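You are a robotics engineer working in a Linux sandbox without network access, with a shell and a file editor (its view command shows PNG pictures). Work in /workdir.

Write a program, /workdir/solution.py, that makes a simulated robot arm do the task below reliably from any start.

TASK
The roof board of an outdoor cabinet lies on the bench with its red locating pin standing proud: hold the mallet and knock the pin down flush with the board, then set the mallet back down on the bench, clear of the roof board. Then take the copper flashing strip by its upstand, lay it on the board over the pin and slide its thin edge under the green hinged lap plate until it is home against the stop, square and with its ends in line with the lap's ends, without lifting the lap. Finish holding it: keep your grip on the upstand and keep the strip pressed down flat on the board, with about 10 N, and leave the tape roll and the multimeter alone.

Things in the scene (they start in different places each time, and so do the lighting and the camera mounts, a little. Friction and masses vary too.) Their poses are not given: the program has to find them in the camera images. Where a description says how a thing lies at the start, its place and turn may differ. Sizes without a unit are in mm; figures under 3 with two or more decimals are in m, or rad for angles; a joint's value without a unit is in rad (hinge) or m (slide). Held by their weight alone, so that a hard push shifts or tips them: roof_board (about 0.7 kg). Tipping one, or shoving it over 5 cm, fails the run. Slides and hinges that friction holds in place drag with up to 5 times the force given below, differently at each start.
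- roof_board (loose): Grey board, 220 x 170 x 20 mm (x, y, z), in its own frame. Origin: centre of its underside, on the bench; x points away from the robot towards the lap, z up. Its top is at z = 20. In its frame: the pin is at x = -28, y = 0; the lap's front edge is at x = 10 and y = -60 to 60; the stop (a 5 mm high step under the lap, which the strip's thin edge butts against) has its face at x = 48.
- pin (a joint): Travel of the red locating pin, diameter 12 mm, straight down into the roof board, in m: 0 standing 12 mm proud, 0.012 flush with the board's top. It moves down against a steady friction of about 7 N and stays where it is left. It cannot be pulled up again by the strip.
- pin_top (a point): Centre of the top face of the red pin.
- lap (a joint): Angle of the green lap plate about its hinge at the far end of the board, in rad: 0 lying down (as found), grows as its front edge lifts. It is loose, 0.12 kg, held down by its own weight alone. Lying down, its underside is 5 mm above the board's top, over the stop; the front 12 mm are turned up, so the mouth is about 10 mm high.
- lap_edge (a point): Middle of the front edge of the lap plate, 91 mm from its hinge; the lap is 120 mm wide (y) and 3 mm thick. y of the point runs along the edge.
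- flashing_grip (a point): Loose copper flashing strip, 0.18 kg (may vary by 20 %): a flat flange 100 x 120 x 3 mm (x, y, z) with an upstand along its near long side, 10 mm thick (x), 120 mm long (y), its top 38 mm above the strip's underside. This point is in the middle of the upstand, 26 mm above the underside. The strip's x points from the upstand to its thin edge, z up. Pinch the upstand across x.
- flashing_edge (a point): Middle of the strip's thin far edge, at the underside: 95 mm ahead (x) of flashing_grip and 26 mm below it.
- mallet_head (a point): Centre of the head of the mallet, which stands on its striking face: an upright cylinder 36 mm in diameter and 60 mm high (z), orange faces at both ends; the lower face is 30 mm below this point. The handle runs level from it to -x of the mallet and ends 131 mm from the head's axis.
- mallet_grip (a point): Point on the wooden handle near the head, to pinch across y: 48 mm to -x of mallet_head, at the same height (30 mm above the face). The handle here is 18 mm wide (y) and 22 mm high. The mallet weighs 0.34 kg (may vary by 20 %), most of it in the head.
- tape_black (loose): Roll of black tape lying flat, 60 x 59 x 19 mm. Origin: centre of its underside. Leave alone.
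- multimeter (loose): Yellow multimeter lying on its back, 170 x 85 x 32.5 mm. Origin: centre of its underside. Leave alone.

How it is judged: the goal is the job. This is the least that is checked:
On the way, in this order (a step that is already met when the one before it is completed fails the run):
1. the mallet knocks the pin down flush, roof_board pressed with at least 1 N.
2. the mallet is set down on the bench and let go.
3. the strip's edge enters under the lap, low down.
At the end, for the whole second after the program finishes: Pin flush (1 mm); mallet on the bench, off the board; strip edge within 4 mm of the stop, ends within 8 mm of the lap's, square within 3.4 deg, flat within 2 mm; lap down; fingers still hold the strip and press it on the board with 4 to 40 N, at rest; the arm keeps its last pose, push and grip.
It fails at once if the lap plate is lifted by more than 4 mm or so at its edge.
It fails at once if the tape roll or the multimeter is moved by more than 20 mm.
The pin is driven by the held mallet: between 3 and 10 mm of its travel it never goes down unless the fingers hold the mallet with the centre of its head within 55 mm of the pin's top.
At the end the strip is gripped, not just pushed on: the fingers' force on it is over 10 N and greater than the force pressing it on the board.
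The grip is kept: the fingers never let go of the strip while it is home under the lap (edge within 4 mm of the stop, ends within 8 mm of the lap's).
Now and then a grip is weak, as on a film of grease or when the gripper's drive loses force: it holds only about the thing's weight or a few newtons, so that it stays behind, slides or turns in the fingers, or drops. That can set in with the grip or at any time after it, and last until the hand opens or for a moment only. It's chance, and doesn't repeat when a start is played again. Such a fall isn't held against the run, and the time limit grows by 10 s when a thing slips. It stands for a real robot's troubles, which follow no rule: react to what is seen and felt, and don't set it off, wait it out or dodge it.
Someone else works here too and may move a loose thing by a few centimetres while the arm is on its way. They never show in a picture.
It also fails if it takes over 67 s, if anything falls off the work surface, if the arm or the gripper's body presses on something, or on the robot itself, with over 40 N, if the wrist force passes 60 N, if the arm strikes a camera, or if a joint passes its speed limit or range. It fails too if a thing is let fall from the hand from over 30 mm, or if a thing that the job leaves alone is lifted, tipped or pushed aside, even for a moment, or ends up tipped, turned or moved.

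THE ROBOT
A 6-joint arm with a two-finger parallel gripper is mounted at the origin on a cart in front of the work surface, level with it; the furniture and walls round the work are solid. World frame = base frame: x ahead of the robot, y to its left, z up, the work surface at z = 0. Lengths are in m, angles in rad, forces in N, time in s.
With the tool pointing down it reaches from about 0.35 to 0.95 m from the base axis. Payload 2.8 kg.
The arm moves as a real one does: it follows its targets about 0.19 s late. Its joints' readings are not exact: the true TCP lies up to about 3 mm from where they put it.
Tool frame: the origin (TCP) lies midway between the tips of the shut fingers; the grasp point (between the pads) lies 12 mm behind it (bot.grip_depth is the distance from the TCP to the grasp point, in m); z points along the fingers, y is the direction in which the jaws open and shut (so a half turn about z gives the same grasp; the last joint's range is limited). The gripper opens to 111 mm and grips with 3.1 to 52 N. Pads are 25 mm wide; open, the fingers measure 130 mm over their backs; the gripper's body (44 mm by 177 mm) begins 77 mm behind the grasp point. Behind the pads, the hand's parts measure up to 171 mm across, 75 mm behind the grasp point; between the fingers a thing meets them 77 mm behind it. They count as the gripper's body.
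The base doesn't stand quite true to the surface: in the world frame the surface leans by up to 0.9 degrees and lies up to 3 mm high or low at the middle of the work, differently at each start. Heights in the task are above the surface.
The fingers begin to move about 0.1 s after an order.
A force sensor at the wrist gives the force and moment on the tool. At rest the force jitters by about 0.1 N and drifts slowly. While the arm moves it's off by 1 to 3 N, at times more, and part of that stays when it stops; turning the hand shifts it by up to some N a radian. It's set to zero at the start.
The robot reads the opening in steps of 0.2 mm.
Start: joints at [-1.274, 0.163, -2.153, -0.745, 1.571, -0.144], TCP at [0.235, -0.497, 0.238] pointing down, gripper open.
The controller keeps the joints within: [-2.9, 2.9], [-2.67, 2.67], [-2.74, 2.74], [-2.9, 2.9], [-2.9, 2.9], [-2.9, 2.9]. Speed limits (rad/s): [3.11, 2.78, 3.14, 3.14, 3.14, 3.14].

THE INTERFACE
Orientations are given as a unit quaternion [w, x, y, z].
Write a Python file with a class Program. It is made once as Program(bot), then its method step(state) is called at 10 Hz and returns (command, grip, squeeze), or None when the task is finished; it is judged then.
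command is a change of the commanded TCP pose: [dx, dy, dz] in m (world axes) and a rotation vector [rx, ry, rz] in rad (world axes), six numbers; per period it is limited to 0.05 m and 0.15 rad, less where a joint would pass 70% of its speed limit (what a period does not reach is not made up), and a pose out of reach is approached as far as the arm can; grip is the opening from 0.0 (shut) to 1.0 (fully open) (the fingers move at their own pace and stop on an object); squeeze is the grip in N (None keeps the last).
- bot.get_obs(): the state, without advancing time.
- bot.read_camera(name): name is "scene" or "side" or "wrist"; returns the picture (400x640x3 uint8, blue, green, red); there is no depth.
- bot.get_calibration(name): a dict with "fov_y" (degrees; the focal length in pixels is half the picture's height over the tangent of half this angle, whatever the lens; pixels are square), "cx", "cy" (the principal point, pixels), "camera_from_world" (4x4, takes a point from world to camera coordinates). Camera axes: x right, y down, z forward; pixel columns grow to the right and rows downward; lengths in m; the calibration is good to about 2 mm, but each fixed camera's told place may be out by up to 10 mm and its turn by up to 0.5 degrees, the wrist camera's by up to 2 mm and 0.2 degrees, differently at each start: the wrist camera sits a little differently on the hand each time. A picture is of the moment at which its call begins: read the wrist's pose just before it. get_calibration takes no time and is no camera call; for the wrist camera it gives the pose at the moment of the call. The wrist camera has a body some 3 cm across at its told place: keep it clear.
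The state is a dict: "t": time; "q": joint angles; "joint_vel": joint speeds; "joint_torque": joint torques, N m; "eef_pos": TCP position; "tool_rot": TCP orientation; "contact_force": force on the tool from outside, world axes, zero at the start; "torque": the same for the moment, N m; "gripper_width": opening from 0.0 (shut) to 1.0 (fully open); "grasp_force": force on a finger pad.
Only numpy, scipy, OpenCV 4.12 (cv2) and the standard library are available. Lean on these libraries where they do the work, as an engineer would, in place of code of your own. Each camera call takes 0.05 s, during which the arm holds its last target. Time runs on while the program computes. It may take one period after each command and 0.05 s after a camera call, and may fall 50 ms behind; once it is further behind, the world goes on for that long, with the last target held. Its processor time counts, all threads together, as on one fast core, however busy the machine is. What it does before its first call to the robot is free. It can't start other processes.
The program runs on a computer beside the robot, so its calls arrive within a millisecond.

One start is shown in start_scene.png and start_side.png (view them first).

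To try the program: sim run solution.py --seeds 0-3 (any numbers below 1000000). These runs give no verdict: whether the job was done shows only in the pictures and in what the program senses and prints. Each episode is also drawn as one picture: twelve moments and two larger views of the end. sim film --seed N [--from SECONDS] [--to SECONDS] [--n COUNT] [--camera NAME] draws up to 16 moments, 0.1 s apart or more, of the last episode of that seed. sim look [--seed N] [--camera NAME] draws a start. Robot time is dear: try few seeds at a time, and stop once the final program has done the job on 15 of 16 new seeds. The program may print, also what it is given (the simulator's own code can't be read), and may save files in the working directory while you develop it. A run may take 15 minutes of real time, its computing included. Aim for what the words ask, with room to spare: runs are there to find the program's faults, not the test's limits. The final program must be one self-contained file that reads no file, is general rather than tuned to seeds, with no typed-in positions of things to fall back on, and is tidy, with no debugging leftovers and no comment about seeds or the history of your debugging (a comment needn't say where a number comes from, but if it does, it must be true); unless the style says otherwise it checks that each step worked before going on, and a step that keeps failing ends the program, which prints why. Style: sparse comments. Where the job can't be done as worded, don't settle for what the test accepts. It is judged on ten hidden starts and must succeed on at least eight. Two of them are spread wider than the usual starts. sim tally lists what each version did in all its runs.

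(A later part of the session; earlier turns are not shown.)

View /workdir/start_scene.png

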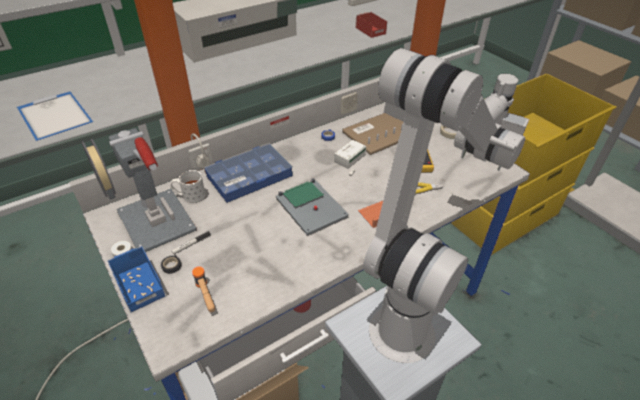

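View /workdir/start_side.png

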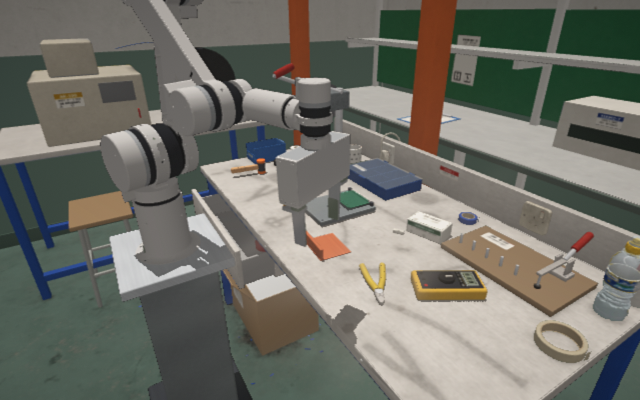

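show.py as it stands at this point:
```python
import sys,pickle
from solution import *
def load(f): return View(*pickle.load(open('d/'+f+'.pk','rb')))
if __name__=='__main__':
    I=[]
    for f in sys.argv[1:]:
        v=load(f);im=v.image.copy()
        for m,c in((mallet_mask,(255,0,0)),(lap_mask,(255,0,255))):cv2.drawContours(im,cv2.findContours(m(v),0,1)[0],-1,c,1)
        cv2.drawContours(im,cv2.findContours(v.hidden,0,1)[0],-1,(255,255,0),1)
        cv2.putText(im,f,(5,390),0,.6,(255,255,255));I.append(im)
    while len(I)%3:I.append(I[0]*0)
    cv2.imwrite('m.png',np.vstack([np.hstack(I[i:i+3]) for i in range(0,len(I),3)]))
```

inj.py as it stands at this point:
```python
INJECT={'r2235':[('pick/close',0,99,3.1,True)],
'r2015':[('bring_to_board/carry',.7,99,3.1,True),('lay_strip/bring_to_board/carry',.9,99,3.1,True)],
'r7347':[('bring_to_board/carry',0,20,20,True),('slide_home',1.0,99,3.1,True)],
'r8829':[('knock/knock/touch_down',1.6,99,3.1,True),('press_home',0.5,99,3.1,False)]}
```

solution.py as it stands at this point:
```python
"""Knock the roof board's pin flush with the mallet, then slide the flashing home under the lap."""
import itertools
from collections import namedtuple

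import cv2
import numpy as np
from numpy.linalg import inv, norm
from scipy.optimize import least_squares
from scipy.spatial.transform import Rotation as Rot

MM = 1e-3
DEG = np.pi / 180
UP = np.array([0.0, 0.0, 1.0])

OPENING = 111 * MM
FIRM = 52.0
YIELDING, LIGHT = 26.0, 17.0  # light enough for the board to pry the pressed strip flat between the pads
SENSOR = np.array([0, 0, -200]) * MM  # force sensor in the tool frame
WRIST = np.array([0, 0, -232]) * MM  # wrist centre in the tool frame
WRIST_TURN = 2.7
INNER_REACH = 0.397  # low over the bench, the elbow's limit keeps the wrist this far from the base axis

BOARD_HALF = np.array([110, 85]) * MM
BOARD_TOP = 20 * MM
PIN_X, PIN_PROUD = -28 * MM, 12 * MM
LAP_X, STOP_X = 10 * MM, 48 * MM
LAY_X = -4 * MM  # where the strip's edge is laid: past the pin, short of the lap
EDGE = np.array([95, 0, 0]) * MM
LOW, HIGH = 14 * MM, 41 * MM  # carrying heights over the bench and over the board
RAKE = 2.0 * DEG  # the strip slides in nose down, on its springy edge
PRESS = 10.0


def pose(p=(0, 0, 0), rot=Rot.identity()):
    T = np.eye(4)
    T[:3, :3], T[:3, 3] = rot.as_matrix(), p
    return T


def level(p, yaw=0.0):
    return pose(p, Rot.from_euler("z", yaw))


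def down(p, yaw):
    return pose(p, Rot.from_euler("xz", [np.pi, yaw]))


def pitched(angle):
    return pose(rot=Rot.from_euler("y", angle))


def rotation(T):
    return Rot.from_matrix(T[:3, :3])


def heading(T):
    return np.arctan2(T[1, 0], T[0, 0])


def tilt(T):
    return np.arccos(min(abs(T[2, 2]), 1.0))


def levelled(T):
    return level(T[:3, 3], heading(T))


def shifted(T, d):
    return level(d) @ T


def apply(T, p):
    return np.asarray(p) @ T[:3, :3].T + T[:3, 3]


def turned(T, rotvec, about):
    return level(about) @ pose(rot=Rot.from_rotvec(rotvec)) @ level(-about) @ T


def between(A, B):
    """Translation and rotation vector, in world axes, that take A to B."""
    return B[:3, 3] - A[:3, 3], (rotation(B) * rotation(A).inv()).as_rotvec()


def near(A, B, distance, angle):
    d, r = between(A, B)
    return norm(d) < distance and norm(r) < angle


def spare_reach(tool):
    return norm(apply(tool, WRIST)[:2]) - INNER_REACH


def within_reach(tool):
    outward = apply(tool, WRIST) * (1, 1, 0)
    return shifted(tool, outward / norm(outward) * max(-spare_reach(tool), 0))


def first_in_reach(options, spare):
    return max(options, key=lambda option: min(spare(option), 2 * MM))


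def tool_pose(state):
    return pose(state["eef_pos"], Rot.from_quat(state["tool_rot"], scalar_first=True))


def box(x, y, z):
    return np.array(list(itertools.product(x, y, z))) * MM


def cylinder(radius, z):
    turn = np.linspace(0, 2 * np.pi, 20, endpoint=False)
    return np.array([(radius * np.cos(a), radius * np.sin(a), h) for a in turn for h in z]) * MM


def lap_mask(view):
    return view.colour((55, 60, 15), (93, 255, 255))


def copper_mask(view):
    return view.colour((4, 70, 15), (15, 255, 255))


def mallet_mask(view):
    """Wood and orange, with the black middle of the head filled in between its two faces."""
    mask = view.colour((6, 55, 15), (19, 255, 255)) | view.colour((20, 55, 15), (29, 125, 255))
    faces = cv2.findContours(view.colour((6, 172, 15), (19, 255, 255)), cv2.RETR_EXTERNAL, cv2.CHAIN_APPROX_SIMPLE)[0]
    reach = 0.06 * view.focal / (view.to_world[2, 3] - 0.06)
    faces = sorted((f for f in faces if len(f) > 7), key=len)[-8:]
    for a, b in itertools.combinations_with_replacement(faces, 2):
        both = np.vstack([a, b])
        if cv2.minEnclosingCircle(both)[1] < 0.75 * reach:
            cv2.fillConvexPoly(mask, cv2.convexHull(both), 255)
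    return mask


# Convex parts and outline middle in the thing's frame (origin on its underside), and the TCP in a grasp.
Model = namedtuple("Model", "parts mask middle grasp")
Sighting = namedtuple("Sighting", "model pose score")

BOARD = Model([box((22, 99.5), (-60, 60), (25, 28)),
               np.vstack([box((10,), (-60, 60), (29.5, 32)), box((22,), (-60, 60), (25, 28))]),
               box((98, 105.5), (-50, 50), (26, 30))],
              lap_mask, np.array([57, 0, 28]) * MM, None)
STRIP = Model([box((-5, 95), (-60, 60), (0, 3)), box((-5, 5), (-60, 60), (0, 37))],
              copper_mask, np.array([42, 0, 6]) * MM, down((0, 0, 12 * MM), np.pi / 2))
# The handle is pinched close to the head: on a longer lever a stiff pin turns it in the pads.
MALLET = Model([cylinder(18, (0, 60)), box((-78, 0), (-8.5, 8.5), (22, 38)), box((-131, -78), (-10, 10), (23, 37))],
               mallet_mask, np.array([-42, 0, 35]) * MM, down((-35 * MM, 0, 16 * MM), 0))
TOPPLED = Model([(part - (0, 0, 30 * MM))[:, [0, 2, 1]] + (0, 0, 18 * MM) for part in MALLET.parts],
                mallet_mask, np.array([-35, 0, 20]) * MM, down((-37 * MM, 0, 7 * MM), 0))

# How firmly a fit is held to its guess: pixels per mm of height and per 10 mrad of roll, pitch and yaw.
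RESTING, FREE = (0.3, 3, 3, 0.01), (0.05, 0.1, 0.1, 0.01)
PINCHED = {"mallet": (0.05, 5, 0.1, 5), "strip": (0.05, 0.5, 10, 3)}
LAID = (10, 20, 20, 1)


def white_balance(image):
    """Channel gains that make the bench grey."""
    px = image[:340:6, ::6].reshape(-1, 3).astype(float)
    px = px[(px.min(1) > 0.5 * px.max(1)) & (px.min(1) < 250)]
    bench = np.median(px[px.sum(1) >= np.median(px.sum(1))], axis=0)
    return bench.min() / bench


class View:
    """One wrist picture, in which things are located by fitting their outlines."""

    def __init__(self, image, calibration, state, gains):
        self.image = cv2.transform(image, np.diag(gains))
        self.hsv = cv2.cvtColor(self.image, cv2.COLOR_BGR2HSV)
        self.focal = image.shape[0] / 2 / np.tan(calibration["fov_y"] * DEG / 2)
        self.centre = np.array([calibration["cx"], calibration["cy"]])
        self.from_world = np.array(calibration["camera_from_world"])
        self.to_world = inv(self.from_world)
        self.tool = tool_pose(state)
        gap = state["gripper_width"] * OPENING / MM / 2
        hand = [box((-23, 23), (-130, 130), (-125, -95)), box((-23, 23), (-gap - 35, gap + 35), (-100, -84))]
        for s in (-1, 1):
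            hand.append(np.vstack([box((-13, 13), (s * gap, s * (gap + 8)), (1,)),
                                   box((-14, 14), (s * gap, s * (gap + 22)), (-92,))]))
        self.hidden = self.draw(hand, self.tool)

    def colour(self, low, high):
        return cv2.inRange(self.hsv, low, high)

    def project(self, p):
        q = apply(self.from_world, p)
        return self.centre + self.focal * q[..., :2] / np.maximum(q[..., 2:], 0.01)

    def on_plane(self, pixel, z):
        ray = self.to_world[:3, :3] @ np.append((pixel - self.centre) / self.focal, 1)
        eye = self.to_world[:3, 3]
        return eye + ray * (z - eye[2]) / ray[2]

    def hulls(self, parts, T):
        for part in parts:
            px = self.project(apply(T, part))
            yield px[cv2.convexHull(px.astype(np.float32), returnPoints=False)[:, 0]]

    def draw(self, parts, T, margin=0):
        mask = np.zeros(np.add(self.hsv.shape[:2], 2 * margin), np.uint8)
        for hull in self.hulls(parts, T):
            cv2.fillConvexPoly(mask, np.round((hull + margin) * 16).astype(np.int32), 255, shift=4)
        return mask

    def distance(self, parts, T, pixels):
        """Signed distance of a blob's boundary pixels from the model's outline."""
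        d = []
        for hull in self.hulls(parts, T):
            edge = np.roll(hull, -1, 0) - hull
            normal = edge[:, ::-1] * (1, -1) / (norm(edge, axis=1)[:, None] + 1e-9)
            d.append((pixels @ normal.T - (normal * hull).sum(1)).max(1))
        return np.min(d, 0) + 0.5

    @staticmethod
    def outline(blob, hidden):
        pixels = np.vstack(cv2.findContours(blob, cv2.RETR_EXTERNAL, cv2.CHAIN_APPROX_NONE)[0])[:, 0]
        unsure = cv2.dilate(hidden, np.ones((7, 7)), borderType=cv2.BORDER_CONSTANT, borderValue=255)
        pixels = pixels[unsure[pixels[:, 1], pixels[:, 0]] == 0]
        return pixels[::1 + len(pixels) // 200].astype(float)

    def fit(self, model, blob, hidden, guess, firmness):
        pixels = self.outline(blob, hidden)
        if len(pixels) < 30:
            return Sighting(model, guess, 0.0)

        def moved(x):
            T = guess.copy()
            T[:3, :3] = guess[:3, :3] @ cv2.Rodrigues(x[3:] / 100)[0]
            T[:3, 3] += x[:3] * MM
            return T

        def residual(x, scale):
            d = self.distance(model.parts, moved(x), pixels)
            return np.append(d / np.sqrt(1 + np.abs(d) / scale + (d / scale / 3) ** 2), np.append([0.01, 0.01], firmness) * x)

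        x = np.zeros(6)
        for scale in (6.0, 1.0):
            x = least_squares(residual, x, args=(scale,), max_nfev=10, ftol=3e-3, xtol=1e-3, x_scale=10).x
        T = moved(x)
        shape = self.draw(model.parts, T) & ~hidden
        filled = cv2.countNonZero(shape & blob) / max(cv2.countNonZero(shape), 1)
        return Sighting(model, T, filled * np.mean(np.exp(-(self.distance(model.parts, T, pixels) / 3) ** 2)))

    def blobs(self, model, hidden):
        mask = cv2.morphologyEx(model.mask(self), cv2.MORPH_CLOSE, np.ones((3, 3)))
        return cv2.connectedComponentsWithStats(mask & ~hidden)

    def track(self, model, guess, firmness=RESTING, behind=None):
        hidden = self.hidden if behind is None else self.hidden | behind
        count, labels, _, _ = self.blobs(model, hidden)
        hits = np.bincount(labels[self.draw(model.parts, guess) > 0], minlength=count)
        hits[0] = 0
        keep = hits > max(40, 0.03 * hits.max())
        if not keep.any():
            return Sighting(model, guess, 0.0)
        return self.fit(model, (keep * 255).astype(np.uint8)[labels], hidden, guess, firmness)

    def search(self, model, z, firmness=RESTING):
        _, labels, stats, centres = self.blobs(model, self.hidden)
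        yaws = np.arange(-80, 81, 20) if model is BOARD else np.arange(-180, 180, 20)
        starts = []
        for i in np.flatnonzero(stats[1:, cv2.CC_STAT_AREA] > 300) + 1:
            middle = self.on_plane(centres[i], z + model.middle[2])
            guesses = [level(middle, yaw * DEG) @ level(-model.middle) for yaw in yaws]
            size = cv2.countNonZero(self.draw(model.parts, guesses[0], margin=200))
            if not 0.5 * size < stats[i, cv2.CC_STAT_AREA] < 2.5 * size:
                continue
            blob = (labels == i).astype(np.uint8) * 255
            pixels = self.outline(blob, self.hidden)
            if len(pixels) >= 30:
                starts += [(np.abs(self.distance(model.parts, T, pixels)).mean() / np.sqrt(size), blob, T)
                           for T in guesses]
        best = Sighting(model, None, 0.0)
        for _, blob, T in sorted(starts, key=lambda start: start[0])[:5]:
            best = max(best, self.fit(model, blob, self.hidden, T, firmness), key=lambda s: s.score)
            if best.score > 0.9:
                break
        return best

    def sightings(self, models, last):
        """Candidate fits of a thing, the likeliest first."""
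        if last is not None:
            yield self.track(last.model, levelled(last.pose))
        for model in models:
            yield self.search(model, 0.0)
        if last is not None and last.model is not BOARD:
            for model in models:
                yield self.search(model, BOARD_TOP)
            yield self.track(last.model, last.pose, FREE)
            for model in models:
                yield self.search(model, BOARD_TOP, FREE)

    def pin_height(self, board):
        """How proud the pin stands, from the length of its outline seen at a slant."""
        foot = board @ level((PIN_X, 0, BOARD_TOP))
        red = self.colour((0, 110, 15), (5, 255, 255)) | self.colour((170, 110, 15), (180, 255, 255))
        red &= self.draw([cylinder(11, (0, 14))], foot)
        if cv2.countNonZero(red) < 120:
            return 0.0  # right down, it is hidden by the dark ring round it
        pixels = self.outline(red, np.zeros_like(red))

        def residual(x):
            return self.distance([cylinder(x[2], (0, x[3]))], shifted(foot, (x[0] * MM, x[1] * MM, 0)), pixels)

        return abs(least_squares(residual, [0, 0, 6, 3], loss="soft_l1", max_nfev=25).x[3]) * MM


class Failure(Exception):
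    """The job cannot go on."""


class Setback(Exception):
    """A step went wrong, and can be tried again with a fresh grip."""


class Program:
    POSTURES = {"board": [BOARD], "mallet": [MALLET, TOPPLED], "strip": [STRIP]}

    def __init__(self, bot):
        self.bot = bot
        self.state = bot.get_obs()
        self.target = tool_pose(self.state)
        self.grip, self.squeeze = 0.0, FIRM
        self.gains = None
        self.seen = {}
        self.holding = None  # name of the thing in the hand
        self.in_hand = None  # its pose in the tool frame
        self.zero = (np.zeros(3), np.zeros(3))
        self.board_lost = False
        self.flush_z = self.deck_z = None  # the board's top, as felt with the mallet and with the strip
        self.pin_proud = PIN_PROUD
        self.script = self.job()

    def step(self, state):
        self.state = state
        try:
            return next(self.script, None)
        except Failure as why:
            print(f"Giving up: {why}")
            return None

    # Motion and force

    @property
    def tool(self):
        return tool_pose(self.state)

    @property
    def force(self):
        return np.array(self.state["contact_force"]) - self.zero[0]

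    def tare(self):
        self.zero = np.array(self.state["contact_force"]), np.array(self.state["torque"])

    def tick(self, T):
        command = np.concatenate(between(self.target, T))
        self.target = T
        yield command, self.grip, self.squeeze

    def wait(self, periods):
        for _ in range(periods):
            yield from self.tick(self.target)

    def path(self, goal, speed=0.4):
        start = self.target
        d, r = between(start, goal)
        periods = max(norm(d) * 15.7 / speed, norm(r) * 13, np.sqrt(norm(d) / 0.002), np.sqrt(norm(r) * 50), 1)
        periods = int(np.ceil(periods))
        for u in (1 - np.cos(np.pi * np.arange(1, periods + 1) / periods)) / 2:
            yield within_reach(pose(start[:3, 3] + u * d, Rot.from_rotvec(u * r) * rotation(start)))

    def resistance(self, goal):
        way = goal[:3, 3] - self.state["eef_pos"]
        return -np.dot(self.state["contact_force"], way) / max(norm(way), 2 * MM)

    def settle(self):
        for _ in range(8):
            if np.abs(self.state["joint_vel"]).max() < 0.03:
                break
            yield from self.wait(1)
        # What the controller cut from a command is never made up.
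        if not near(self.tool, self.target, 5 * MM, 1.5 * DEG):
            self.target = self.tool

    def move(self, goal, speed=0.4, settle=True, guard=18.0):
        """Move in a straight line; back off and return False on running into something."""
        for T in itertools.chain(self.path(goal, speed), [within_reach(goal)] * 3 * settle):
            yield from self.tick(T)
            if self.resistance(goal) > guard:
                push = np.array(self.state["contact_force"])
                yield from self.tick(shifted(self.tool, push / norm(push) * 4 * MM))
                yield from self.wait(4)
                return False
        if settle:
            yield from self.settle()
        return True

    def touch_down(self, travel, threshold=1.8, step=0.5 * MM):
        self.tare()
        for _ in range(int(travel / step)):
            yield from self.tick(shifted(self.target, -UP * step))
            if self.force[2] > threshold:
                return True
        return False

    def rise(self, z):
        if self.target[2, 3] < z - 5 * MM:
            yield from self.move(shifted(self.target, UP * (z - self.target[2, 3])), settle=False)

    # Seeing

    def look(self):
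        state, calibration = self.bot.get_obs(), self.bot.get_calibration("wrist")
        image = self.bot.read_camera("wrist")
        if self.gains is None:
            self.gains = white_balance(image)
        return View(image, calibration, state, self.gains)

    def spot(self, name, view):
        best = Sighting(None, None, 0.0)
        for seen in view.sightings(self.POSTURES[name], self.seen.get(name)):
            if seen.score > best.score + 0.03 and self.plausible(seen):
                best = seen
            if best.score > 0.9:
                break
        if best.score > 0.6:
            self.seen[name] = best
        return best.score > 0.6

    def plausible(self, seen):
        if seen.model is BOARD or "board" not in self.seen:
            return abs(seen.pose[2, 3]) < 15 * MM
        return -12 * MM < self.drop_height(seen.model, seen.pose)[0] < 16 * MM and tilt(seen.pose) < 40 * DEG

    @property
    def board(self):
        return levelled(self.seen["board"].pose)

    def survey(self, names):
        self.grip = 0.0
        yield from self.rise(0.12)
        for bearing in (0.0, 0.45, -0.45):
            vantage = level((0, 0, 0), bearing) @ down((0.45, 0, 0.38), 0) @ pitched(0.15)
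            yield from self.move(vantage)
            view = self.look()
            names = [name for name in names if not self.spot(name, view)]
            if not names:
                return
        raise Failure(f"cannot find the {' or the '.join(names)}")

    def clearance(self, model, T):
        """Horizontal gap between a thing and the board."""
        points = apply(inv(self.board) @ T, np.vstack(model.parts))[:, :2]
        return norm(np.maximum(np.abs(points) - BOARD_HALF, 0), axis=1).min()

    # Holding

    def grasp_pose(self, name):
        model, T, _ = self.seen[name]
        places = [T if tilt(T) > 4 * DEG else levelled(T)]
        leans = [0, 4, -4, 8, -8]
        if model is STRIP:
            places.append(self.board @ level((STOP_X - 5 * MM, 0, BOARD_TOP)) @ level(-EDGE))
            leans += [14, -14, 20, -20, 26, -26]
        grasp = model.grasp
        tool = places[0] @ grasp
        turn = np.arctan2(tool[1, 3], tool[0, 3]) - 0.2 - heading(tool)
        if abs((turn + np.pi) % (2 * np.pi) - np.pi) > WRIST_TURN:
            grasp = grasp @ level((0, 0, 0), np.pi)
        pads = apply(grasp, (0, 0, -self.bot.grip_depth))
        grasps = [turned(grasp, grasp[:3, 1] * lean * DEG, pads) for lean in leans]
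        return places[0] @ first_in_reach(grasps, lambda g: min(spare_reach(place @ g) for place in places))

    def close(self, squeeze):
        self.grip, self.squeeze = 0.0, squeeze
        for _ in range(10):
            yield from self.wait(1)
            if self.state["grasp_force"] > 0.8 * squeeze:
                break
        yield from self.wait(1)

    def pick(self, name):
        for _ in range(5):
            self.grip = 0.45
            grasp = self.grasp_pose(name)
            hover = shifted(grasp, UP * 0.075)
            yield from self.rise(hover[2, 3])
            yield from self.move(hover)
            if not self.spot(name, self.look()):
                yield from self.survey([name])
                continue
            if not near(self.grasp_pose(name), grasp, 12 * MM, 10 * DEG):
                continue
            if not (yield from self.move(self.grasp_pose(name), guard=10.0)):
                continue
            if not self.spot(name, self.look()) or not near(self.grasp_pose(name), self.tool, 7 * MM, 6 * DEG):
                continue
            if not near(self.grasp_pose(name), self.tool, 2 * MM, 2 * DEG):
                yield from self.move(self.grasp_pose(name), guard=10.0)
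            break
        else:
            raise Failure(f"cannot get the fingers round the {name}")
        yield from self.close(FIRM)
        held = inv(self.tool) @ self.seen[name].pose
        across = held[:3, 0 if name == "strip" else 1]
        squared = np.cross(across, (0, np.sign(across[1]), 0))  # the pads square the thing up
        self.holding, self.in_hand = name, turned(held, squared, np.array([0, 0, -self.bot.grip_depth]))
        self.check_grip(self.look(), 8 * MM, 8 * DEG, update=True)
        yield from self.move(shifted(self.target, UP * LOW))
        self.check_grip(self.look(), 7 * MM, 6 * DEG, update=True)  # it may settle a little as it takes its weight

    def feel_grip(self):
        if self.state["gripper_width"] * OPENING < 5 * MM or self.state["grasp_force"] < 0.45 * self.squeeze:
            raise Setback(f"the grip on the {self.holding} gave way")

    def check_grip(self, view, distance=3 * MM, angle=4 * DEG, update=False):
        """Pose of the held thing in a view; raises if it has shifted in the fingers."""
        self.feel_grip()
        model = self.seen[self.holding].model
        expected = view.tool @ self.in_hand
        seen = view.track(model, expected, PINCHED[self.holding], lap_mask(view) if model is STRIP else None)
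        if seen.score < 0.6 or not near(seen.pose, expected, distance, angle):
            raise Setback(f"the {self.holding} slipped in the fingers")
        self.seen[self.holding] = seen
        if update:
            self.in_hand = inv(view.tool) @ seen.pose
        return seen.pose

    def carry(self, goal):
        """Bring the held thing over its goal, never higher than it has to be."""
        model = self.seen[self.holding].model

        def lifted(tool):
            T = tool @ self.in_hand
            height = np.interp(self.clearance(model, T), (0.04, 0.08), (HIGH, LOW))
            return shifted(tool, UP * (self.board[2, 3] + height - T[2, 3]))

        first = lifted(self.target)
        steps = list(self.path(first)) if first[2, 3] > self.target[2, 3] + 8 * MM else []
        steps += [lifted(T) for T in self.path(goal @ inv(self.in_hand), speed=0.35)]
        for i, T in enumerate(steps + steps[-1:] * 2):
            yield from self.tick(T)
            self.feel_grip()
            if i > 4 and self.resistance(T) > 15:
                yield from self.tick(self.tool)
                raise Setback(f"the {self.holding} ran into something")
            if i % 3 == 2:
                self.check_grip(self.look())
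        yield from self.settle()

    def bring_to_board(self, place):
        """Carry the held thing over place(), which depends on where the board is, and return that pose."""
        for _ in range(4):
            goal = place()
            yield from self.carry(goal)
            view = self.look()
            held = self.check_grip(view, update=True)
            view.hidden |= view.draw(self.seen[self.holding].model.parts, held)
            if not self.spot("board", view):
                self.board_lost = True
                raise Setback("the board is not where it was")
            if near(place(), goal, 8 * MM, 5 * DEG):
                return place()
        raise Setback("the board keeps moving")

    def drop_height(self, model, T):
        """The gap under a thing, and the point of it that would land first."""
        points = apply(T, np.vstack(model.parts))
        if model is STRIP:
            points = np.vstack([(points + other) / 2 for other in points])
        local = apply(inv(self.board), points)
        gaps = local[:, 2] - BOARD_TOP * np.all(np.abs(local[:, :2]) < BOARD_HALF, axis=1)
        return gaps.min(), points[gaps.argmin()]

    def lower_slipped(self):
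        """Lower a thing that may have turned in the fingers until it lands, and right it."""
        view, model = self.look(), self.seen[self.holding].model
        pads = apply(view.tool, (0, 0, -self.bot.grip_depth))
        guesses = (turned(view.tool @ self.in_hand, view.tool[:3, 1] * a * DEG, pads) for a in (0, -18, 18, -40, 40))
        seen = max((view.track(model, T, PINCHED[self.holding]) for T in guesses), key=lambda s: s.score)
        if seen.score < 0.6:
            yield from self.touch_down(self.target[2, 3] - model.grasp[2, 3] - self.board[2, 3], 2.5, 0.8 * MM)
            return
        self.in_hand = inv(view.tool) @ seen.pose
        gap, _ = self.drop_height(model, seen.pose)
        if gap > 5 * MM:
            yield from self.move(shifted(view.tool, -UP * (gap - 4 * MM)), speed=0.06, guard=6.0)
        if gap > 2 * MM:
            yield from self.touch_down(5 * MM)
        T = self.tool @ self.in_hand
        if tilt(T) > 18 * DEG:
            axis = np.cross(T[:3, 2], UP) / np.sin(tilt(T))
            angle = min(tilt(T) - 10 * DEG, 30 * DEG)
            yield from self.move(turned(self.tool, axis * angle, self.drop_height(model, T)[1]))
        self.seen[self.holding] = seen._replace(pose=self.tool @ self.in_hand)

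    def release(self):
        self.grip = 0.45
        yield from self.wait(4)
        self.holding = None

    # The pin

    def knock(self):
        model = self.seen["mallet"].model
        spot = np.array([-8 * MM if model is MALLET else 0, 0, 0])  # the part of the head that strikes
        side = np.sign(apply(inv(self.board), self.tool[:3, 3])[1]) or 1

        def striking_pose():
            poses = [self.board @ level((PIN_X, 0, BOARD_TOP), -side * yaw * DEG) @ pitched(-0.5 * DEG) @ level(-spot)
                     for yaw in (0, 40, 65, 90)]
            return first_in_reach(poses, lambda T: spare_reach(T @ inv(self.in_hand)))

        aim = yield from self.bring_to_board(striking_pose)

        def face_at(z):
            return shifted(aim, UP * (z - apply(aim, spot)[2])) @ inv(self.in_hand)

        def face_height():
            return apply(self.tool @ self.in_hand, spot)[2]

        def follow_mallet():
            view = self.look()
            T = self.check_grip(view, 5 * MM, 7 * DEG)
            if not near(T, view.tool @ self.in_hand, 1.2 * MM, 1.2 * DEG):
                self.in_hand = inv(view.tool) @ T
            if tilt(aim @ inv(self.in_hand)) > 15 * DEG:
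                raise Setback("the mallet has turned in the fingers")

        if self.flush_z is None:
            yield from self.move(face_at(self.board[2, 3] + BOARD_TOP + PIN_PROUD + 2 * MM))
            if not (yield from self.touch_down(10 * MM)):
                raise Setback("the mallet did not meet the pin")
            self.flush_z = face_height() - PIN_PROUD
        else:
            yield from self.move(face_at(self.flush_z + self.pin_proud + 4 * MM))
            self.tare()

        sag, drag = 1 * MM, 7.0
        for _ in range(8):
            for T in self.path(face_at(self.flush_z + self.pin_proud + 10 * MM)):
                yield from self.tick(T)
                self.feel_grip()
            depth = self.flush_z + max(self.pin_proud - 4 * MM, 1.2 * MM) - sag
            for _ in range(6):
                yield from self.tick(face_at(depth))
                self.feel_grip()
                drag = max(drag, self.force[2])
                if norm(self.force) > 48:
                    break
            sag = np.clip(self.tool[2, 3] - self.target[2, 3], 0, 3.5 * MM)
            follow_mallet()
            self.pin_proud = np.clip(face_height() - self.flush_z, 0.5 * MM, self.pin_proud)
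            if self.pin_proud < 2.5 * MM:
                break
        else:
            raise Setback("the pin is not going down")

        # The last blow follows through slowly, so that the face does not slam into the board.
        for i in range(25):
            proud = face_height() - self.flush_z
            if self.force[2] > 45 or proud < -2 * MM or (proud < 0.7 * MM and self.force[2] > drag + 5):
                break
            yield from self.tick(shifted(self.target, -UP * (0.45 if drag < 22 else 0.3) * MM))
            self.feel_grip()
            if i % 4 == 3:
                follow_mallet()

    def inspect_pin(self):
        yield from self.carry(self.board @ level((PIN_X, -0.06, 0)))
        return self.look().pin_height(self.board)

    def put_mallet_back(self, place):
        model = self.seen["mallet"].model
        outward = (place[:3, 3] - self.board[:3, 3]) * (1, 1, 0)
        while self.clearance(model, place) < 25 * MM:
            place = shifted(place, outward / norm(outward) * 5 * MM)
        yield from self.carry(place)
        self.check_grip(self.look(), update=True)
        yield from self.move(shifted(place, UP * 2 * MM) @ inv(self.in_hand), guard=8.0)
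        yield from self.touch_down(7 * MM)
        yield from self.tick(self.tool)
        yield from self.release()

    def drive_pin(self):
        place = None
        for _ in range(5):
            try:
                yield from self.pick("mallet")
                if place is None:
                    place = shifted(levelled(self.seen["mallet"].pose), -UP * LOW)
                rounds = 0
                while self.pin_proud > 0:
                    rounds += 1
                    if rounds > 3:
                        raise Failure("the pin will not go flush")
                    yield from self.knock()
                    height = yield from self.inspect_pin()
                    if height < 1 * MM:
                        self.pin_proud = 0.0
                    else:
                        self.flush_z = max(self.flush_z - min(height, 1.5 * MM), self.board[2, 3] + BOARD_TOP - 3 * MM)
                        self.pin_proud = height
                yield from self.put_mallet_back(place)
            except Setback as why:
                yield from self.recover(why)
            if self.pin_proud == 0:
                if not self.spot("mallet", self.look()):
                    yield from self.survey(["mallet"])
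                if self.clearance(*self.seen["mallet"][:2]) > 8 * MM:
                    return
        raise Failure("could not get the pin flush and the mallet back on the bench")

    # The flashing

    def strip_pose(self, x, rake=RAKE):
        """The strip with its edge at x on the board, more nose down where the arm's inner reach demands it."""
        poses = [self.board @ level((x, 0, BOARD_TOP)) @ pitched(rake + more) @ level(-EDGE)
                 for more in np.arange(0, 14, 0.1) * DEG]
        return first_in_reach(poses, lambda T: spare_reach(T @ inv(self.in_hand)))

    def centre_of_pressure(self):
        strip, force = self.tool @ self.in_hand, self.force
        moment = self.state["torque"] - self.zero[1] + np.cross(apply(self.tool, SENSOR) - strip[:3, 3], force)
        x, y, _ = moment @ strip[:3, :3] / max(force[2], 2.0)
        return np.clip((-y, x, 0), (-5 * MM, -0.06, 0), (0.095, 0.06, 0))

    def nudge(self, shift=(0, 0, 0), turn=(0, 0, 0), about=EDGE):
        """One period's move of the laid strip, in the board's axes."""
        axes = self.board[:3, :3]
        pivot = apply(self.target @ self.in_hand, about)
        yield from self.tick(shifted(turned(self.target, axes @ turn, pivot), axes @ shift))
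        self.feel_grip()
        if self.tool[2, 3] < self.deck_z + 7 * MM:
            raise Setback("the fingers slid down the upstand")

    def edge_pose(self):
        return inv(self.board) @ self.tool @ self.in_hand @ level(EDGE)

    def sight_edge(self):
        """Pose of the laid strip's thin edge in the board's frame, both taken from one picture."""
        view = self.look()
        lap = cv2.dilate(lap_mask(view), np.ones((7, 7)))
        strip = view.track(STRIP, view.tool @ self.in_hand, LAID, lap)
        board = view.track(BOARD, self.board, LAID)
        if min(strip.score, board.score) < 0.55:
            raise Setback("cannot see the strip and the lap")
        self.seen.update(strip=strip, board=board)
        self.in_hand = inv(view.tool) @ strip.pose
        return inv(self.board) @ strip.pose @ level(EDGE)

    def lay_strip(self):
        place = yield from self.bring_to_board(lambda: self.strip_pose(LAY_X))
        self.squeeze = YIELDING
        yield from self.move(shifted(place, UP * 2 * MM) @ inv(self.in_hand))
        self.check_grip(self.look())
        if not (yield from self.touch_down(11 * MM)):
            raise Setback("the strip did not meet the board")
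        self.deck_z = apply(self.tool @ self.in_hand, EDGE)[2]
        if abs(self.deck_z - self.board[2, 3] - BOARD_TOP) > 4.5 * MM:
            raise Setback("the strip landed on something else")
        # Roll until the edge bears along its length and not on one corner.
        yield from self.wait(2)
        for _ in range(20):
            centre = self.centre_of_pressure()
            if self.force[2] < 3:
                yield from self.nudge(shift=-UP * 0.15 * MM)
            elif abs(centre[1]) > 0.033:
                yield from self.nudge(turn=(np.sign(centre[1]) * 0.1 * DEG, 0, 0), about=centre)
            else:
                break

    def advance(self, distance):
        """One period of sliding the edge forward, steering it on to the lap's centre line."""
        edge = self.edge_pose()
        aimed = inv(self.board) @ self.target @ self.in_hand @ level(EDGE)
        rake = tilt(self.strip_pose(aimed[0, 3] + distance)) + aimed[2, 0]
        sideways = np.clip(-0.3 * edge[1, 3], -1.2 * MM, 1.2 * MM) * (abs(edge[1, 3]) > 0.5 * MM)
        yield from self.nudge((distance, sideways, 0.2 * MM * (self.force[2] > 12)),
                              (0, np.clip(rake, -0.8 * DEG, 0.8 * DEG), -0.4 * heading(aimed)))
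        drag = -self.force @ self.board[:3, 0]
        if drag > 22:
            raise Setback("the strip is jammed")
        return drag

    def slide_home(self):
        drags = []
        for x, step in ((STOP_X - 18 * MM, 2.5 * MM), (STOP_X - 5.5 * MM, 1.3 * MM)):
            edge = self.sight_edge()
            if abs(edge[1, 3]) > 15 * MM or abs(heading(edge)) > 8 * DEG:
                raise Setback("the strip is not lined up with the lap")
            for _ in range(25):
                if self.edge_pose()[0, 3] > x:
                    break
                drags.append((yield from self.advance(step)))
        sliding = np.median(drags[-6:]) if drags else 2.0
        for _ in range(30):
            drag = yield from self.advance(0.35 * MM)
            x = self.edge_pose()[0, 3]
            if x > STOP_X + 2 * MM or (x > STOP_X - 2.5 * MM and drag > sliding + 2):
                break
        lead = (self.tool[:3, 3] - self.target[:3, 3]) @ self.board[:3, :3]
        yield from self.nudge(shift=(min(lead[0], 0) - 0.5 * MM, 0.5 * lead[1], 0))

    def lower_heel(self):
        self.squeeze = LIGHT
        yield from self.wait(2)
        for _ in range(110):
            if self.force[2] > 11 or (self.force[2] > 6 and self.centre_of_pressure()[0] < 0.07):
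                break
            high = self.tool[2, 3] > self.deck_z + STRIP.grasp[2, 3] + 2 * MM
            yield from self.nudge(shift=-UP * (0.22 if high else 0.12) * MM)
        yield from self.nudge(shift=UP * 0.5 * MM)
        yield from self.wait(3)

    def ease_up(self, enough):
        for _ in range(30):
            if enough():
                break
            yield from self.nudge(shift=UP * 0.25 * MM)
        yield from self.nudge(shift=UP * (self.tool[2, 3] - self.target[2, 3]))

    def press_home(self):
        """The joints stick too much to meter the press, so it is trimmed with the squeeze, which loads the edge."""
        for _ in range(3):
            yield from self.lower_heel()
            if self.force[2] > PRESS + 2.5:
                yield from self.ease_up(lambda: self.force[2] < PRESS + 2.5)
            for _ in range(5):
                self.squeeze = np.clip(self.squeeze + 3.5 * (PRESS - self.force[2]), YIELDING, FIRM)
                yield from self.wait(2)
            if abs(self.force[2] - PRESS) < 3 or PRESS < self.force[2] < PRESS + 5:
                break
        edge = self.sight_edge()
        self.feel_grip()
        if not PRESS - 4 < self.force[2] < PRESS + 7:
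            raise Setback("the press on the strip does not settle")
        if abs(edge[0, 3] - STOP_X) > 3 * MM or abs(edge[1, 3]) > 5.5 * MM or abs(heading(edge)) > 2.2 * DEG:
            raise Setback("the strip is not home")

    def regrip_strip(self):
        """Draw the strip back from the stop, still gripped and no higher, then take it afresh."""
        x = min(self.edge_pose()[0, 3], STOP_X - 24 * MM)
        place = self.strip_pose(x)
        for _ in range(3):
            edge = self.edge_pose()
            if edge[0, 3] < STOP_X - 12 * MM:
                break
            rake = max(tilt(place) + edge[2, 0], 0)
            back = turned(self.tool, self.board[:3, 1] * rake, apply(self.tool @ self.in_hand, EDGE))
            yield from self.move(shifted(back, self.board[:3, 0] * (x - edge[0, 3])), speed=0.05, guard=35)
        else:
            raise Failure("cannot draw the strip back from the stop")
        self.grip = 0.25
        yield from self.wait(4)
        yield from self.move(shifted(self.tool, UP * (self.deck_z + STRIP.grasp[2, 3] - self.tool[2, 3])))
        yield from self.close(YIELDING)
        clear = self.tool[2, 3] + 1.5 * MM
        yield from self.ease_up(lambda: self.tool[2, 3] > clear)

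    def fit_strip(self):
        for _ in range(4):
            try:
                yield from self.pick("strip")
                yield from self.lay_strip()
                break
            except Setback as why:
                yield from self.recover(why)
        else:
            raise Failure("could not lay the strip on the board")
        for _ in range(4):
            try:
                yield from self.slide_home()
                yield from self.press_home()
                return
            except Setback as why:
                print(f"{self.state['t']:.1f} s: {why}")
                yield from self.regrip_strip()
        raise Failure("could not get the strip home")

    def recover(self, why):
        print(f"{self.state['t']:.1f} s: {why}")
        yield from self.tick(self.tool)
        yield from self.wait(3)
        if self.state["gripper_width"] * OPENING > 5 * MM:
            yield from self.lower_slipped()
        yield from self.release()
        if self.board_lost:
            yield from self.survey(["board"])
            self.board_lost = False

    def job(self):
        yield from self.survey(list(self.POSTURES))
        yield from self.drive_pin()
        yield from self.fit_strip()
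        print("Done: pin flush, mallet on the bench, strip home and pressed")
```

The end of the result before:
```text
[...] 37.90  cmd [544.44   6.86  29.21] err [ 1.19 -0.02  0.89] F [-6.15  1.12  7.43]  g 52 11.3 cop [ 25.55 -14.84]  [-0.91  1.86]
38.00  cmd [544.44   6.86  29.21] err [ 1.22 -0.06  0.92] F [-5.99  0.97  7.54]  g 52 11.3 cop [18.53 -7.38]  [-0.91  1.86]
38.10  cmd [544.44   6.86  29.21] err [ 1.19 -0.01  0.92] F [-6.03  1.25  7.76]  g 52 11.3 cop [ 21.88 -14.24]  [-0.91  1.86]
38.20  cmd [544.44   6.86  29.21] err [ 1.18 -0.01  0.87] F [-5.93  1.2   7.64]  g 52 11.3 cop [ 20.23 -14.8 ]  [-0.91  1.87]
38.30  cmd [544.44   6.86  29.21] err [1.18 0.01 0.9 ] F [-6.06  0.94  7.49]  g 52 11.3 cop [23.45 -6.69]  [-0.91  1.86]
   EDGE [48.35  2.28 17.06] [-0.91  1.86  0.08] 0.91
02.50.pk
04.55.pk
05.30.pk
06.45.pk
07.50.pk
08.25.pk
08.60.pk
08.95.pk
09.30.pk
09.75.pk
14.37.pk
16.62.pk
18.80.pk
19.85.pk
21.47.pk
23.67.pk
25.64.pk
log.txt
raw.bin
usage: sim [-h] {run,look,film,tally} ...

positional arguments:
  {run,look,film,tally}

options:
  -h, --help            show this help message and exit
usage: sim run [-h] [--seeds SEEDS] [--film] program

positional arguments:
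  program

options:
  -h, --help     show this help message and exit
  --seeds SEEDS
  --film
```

```bash
cd /workdir; python3 show.py r2015/09.30 r2015/09.75 r2015/14.37 r2015/16.62 r2015/18.80 r2015/19.85 r2015/21.47 r2015/23.67 r2015/25.64; sim film --seed 8 --from 8.8 --to 14 --n 12 --camera side
```

View /workdir/m.png

```text
picture: /workdir/pics/part_0_8.png
```

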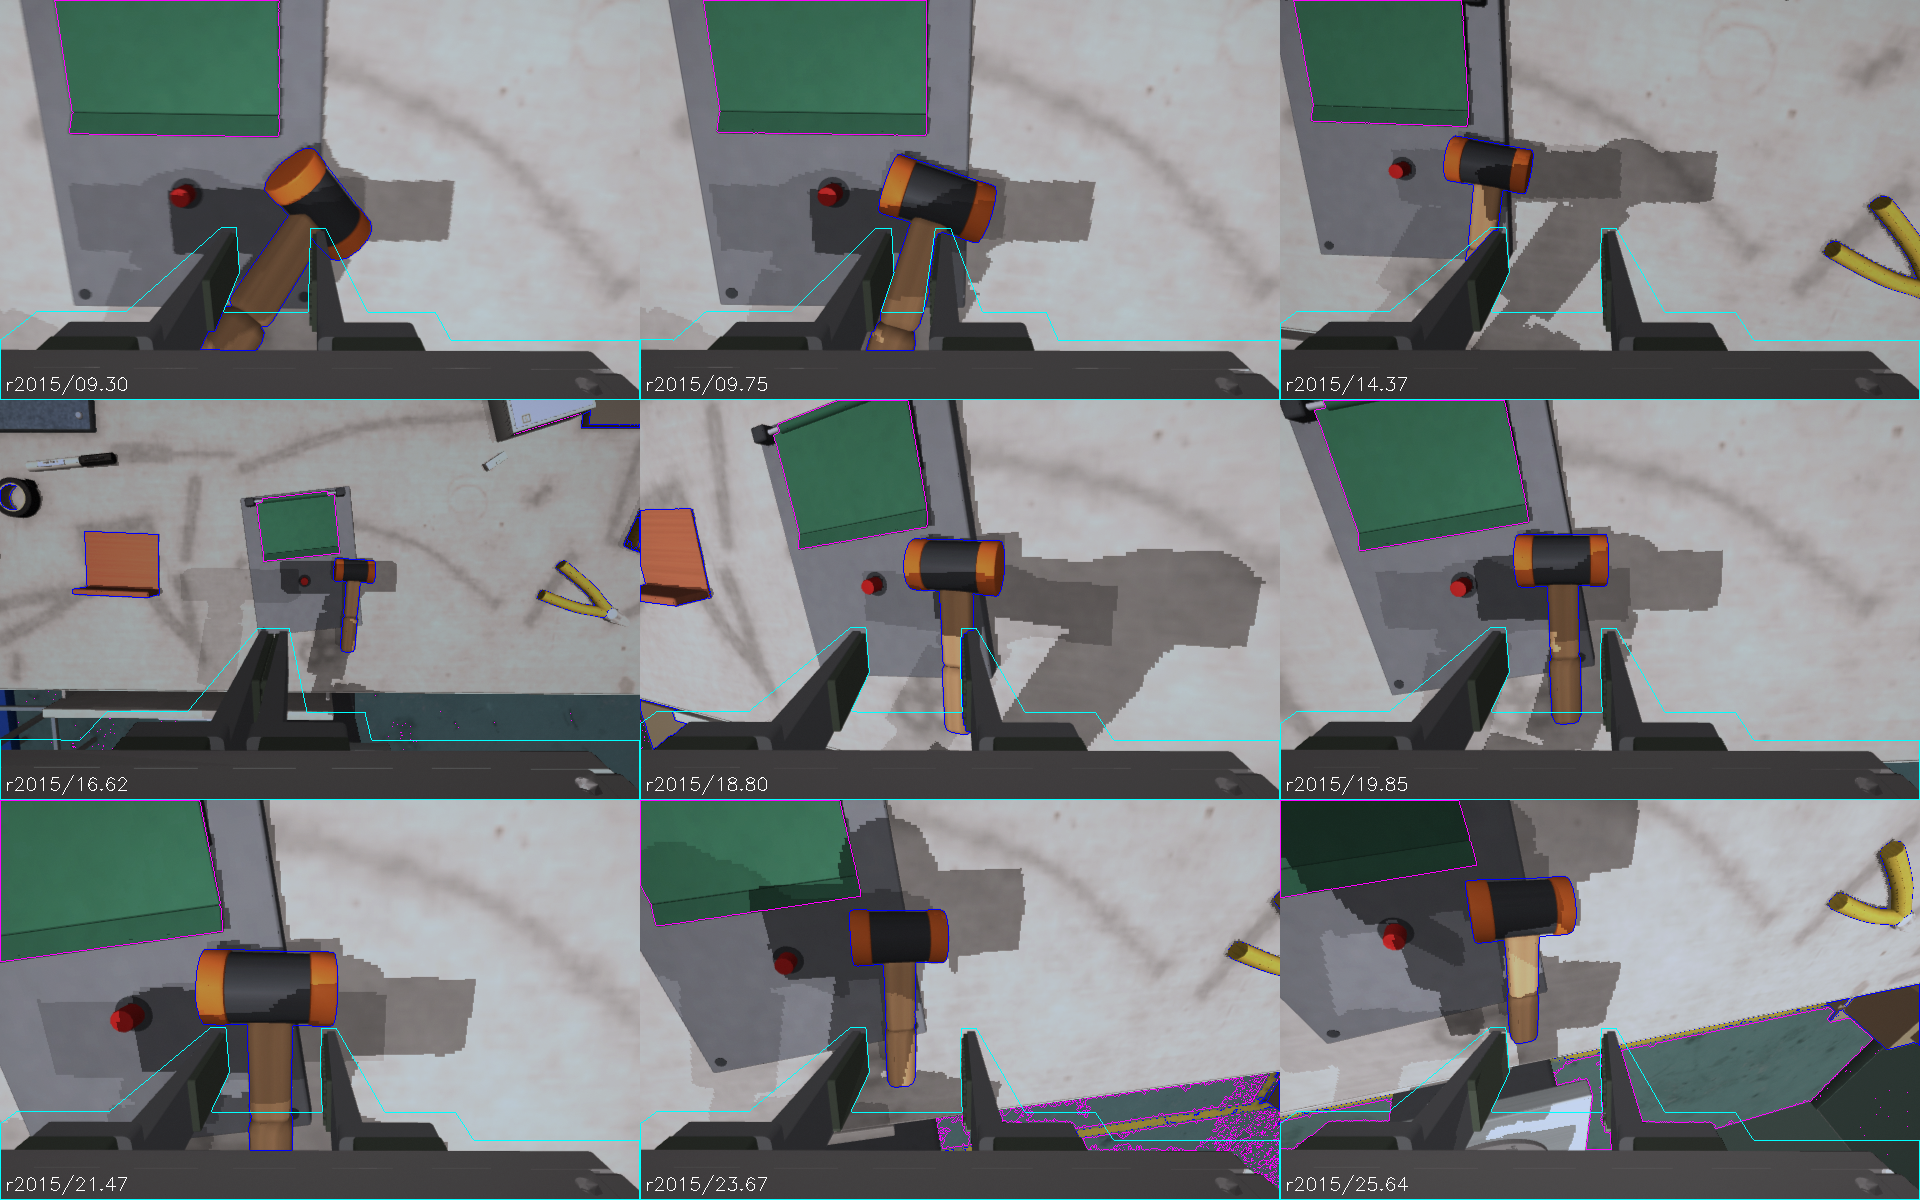

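```bash
cd /workdir; cat > t9.py <<'E'
from show import *
import time
P=lambda T:'%s %s'%(np.round(T[:3,3]*1e3,1),np.round(rotation(T).as_euler('xyz',True),1))
head=(cylinder(18,(-30,30)))[:,[0,2,1]]+(0,0,18*MM)
for w1,h1,w2,h2 in[(8,8.5,7,10),(10.5,7,10.5,7),(11,7,11,6),(10.5,8,12,6),(11,8,12,7),(10.5,6,11,6)]:
    M=TOPPLED._replace(parts=[head,box((-78,0),(-w1,w1),(18-h1,18+h1)),box((-131,-78),(-w2,w2),(18-h2,18+h2))])
    print(w1,h1,w2,h2)
    for f in '14.37 16.62 18.80 19.85 21.47 23.67 25.64'.split():
        v=load('r2015/'+f);s=v.track(M,level((.468,-.083,.018),-3*DEG));print('  ',f,round(s.score,2),P(s.pose))
E
python3 t9.py
```

```text
8 8.5 7 10
   14.37 0.86 [468.3 -82.8  15.9] [ 0.   0.1 -3.4]
   16.62 0.76 [469.2 -84.7  21.4] [ 0.1  0.  -3.9]
   18.80 0.91 [468.1 -82.2  15.6] [-0.   0.1 -3.2]
   19.85 0.71 [468.7 -84.4  19.2] [-0.2  0.  -1.7]
   21.47 0.76 [468.6 -83.8  18.7] [-0.2  0.  -2.1]
   23.67 0.66 [468.6 -84.2  17.4] [-0.   0.  -1.7]
   25.64 0.72 [469.9 -83.7  19. ] [ 0.2  0.  -2.2]
10.5 7 10.5 7
   14.37 0.95 [468.1 -82.6  14.6] [ 0.1 -0.  -2.5]
   16.62 0.91 [469.2 -85.1  19. ] [ 0. -0. -4.]
   18.80 0.93 [467.9 -82.   14.5] [ 0.  -0.1 -2.2]
   19.85 0.93 [468.5 -84.   18.6] [ 0.   0.  -3.4]
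   21.47 0.95 [468.5 -83.4  18.1] [ 0.2  0.  -3.4]
   23.67 0.85 [468.5 -83.8  17.5] [ 0.1 -0.  -3.7]
   25.64 0.86 [469.5 -83.4  18. ] [ 0.2 -0.1 -3.6]
11 7 11 6
   14.37 0.92 [468.  -82.5  14.2] [ 0.1 -0.  -2.2]
   16.62 0.91 [469.1 -85.2  17.6] [ 0. -0. -4.]
   18.80 0.9 [467.9 -81.9  14.3] [ 0.  -0.1 -2.2]
   19.85 0.93 [468.4 -83.9  17.7] [ 0.1  0.  -3.4]
   21.47 0.9 [468.4 -83.4  17.8] [ 0.2 -0.  -3.2]
   23.67 0.88 [468.2 -83.8  16.2] [ 0.1 -0.1 -3.6]
   25.64 0.85 [469.1 -83.5  17.2] [ 0.1 -0.1 -3.5]
10.5 8 12 6
   14.37 0.94 [468.  -82.6  14.3] [ 0.1 -0.  -2.3]
   16.62 0.9 [469.1 -85.4  16.5] [ 0. -0. -4.]
   18.80 0.91 [467.9 -81.8  14.2] [ 0.  -0.2 -1.7]
   19.85 0.93 [468.4 -83.8  17.4] [ 0.1 -0.  -3.4]
   21.47 0.95 [468.5 -83.4  18. ] [ 0.2 -0.  -3.3]
   23.67 0.87 [468.2 -83.8  16.1] [ 0.1 -0.1 -3.7]
   25.64 0.85 [469.  -83.5  17. ] [ 0.2 -0.2 -3.5]
11 8 12 7
   14.37 0.9 [468.  -82.5  14. ] [ 0.1 -0.1 -2.1]
   16.62 0.88 [469.  -85.5  15.6] [ 0. -0. -4.]
   18.80 0.87 [467.8 -81.8  13.9] [ 0.  -0.2 -1.5]
   19.85 0.91 [468.3 -83.8  16.9] [ 0.2 -0.  -3.4]
   21.47 0.88 [468.5 -83.4  17.8] [ 0.2 -0.1 -3. ]
   23.67 0.88 [467.9 -83.7  14.8] [ 0.1 -0.1 -3.6]
   25.64 0.82 [468.7 -83.5  16.4] [ 0.1 -0.2 -3.5]
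10.5 6 11 6
   14.37 0.95 [468.2 -82.7  15. ] [ 0.  -0.  -2.6]
   16.62 0.92 [469.2 -85.2  18.5] [ 0. -0. -4.]
   18.80 0.95 [468.  -82.1  14.9] [ 0.  -0.1 -2.2]
   19.85 0.95 [468.5 -83.9  18.4] [ 0.   0.  -3.5]
   21.47 0.95 [468.5 -83.4  18.2] [ 0.2  0.  -3.4]
   23.67 0.87 [468.5 -83.8  17.4] [ 0.1 -0.  -3.7]
   25.64 0.87 [469.5 -83.4  18. ] [ 0.2 -0.1 -3.6]
```

```bash
cd /workdir; cat > e1.py <<'E'
exec(open('ed.py').read())
sub('TOPPLED = Model(','\n# How firmly','''TOPPLED = Model([cylinder(18, (-30, 30))[:, [0, 2, 1]] + (0, 0, 18 * MM), box((-131, 0), (-10.7, 10.7), (12, 24))],
                mallet_mask, np.array([-35, 0, 20]) * MM, down((-37 * MM, 0, 7 * MM), 0))
''')
sub('''            yield self.track(last.model, last.pose, FREE)''','''    def pin_height''','''            if last.model is not TOPPLED:
                yield self.track(last.model, last.pose, FREE)
            yield self.search(models[0], BOARD_TOP, FREE)

''')
rep('''            if best.score > 0.9:
                break
        if best.score > 0.6:''','''            if best.score > 0.86:
                break
        if best.score > 0.6:''')
rep('''        places = [T if tilt(T) > 4 * DEG else levelled(T)]
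''','''        if model is not STRIP:  # the pads undo a roll of the handle
            T = turned(T, -T[:3, 0] * np.arctan2(T[2, 1], T[2, 2]), apply(T @ model.grasp, self.pads))
        places = [T if tilt(T) > 4 * DEG else levelled(T)]
''')
rep('''        pads = apply(grasp, (0, 0, -self.bot.grip_depth))
        grasps = [turned(grasp, grasp[:3, 1] * lean * DEG, pads) for lean in leans]''','''        grasps = [turned(grasp, grasp[:3, 1] * lean * DEG, apply(grasp, self.pads)) for lean in leans]''')
rep("np.array([0, 0, -self.bot.grip_depth]))\n        self.check","self.pads)\n        self.check")
rep("apply(view.tool, (0, 0, -self.bot.grip_depth))","apply(view.tool, self.pads)")
rep('''        self.state = bot.get_obs()
''','''        self.pads = np.array([0, 0, -bot.grip_depth])
        self.state = bot.get_obs()
''')
rep('''        for _ in range(5):
            self.grip = 0.45''','''        for attempt in range(6):
            self.grip = 0.45''')
rep("grasp, 12 * MM, 10 * DEG)","grasp, 12 * MM, 20 * DEG)")
rep('''            if not self.spot(name, self.look()) or not near(self.grasp_pose(name), self.tool, 7 * MM, 6 * DEG):
                continue
''','''            found = self.spot(name, self.look())
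            if not found or not near(self.grasp_pose(name), self.tool, 7 * MM, (6 + 3 * attempt) * DEG):
                continue
''')
rep('''            yield from self.touch_down(self.target[2, 3] - model.grasp[2, 3] - self.board[2, 3], 2.5, 0.8 * MM)
            return
''','''            gap, _ = self.drop_height(model, view.tool @ self.in_hand)
            yield from self.touch_down(gap - 8 * MM, 2.5, 1 * MM)
            return
''')
rep('''        self.seen[self.holding] = seen._replace(pose=self.tool @ self.in_hand)

    def release''','''
    def release''')
rep('''            yield from self.lower_slipped()
        yield from self.release()''','''            yield from self.lower_slipped()
        self.seen[self.holding] = self.seen[self.holding]._replace(pose=self.tool @ self.in_hand)
        yield from self.release()''')
open('solution.py','w').write(s)
E
python3 e1.py
cat > inj.py <<'E'
INJECT={'r2015':[('bring_to_board/carry',.7,99,3.1,True),('lay_strip/bring_to_board/carry',.9,99,3.1,True)],
'r4720':[('bring_to_board/carry',.4,99,3.1,True),('lay_strip/bring_to_board/carry',1.2,99,3.1,False)]}
E
cat solution.py inj.py dev.py > run.py; sim run run.py --seeds 8; sim run run.py --seeds 6
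```

```text
seed 8: ran (35.12 s, 5.12 s of it while the program computed)
  peaks (forces smoothed over 0.04 s; joint_speed as a share of its limit): {'wrist_N': 9.09, 'joint_speed': 0.37}; upsets: ['mallet was moved 16 mm at 3.8 s']
  printed:
    d/r2015
    8.0 s: the grip on the mallet gave way
    INJECT 13.6 ('bring_to_board/carry', 0.7, 99, 3.1, True)
    13.9 s: the mallet slipped in the fingers
    Giving up: cannot get the fingers round the mallet
    end t 32.2
seed 8 drawn, picture: /workdir/pics/film_28_8.png
1 run
seed 6: ran (84.93 s, 0.53 s of it while the program computed)
  peaks (forces smoothed over 0.04 s; joint_speed as a share of its limit): {'wrist_N': 49.88, 'joint_speed': 0.4}
  printed:
    d/r4720
    INJECT 7.9 ('bring_to_board/carry', 0.4, 99, 3.1, True)
    8.1 s: the mallet slipped in the fingers
    knocked t 24.9 flush-vision -1.5 force 27.3 proud 0.54
    pin seen 1.27 at 26.4
    knocked t 30.1 flush-vision -2.9 force 45.6 proud 1.95
    pin seen 1.13 at 31.6
    knocked t 35.2 flush-vision -3.0 force 48.5 proud 2.43
    pin seen 0.88 at 36.8
    INJECT 47.8 ('lay_strip/bring_to_board/carry', 1.2, 99, 3.1, False)
    47.9 s: the grip on the strip gave way
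    66.6 s: the strip is not home
    72.7 s: the grip on the strip gave way
    Done: pin flush, mallet on the bench, strip home and pressed
    end t 82.4
    edge [48.17 -0.28 19.  ] [-0.95  1.74  0.13] F [-10.27   1.58  11.62] -> [-10.43   1.55  11.69] cop [21.61  6.23] grasp 26
seed 6 drawn, picture: /workdir/pics/film_29_6.png
1 run
```

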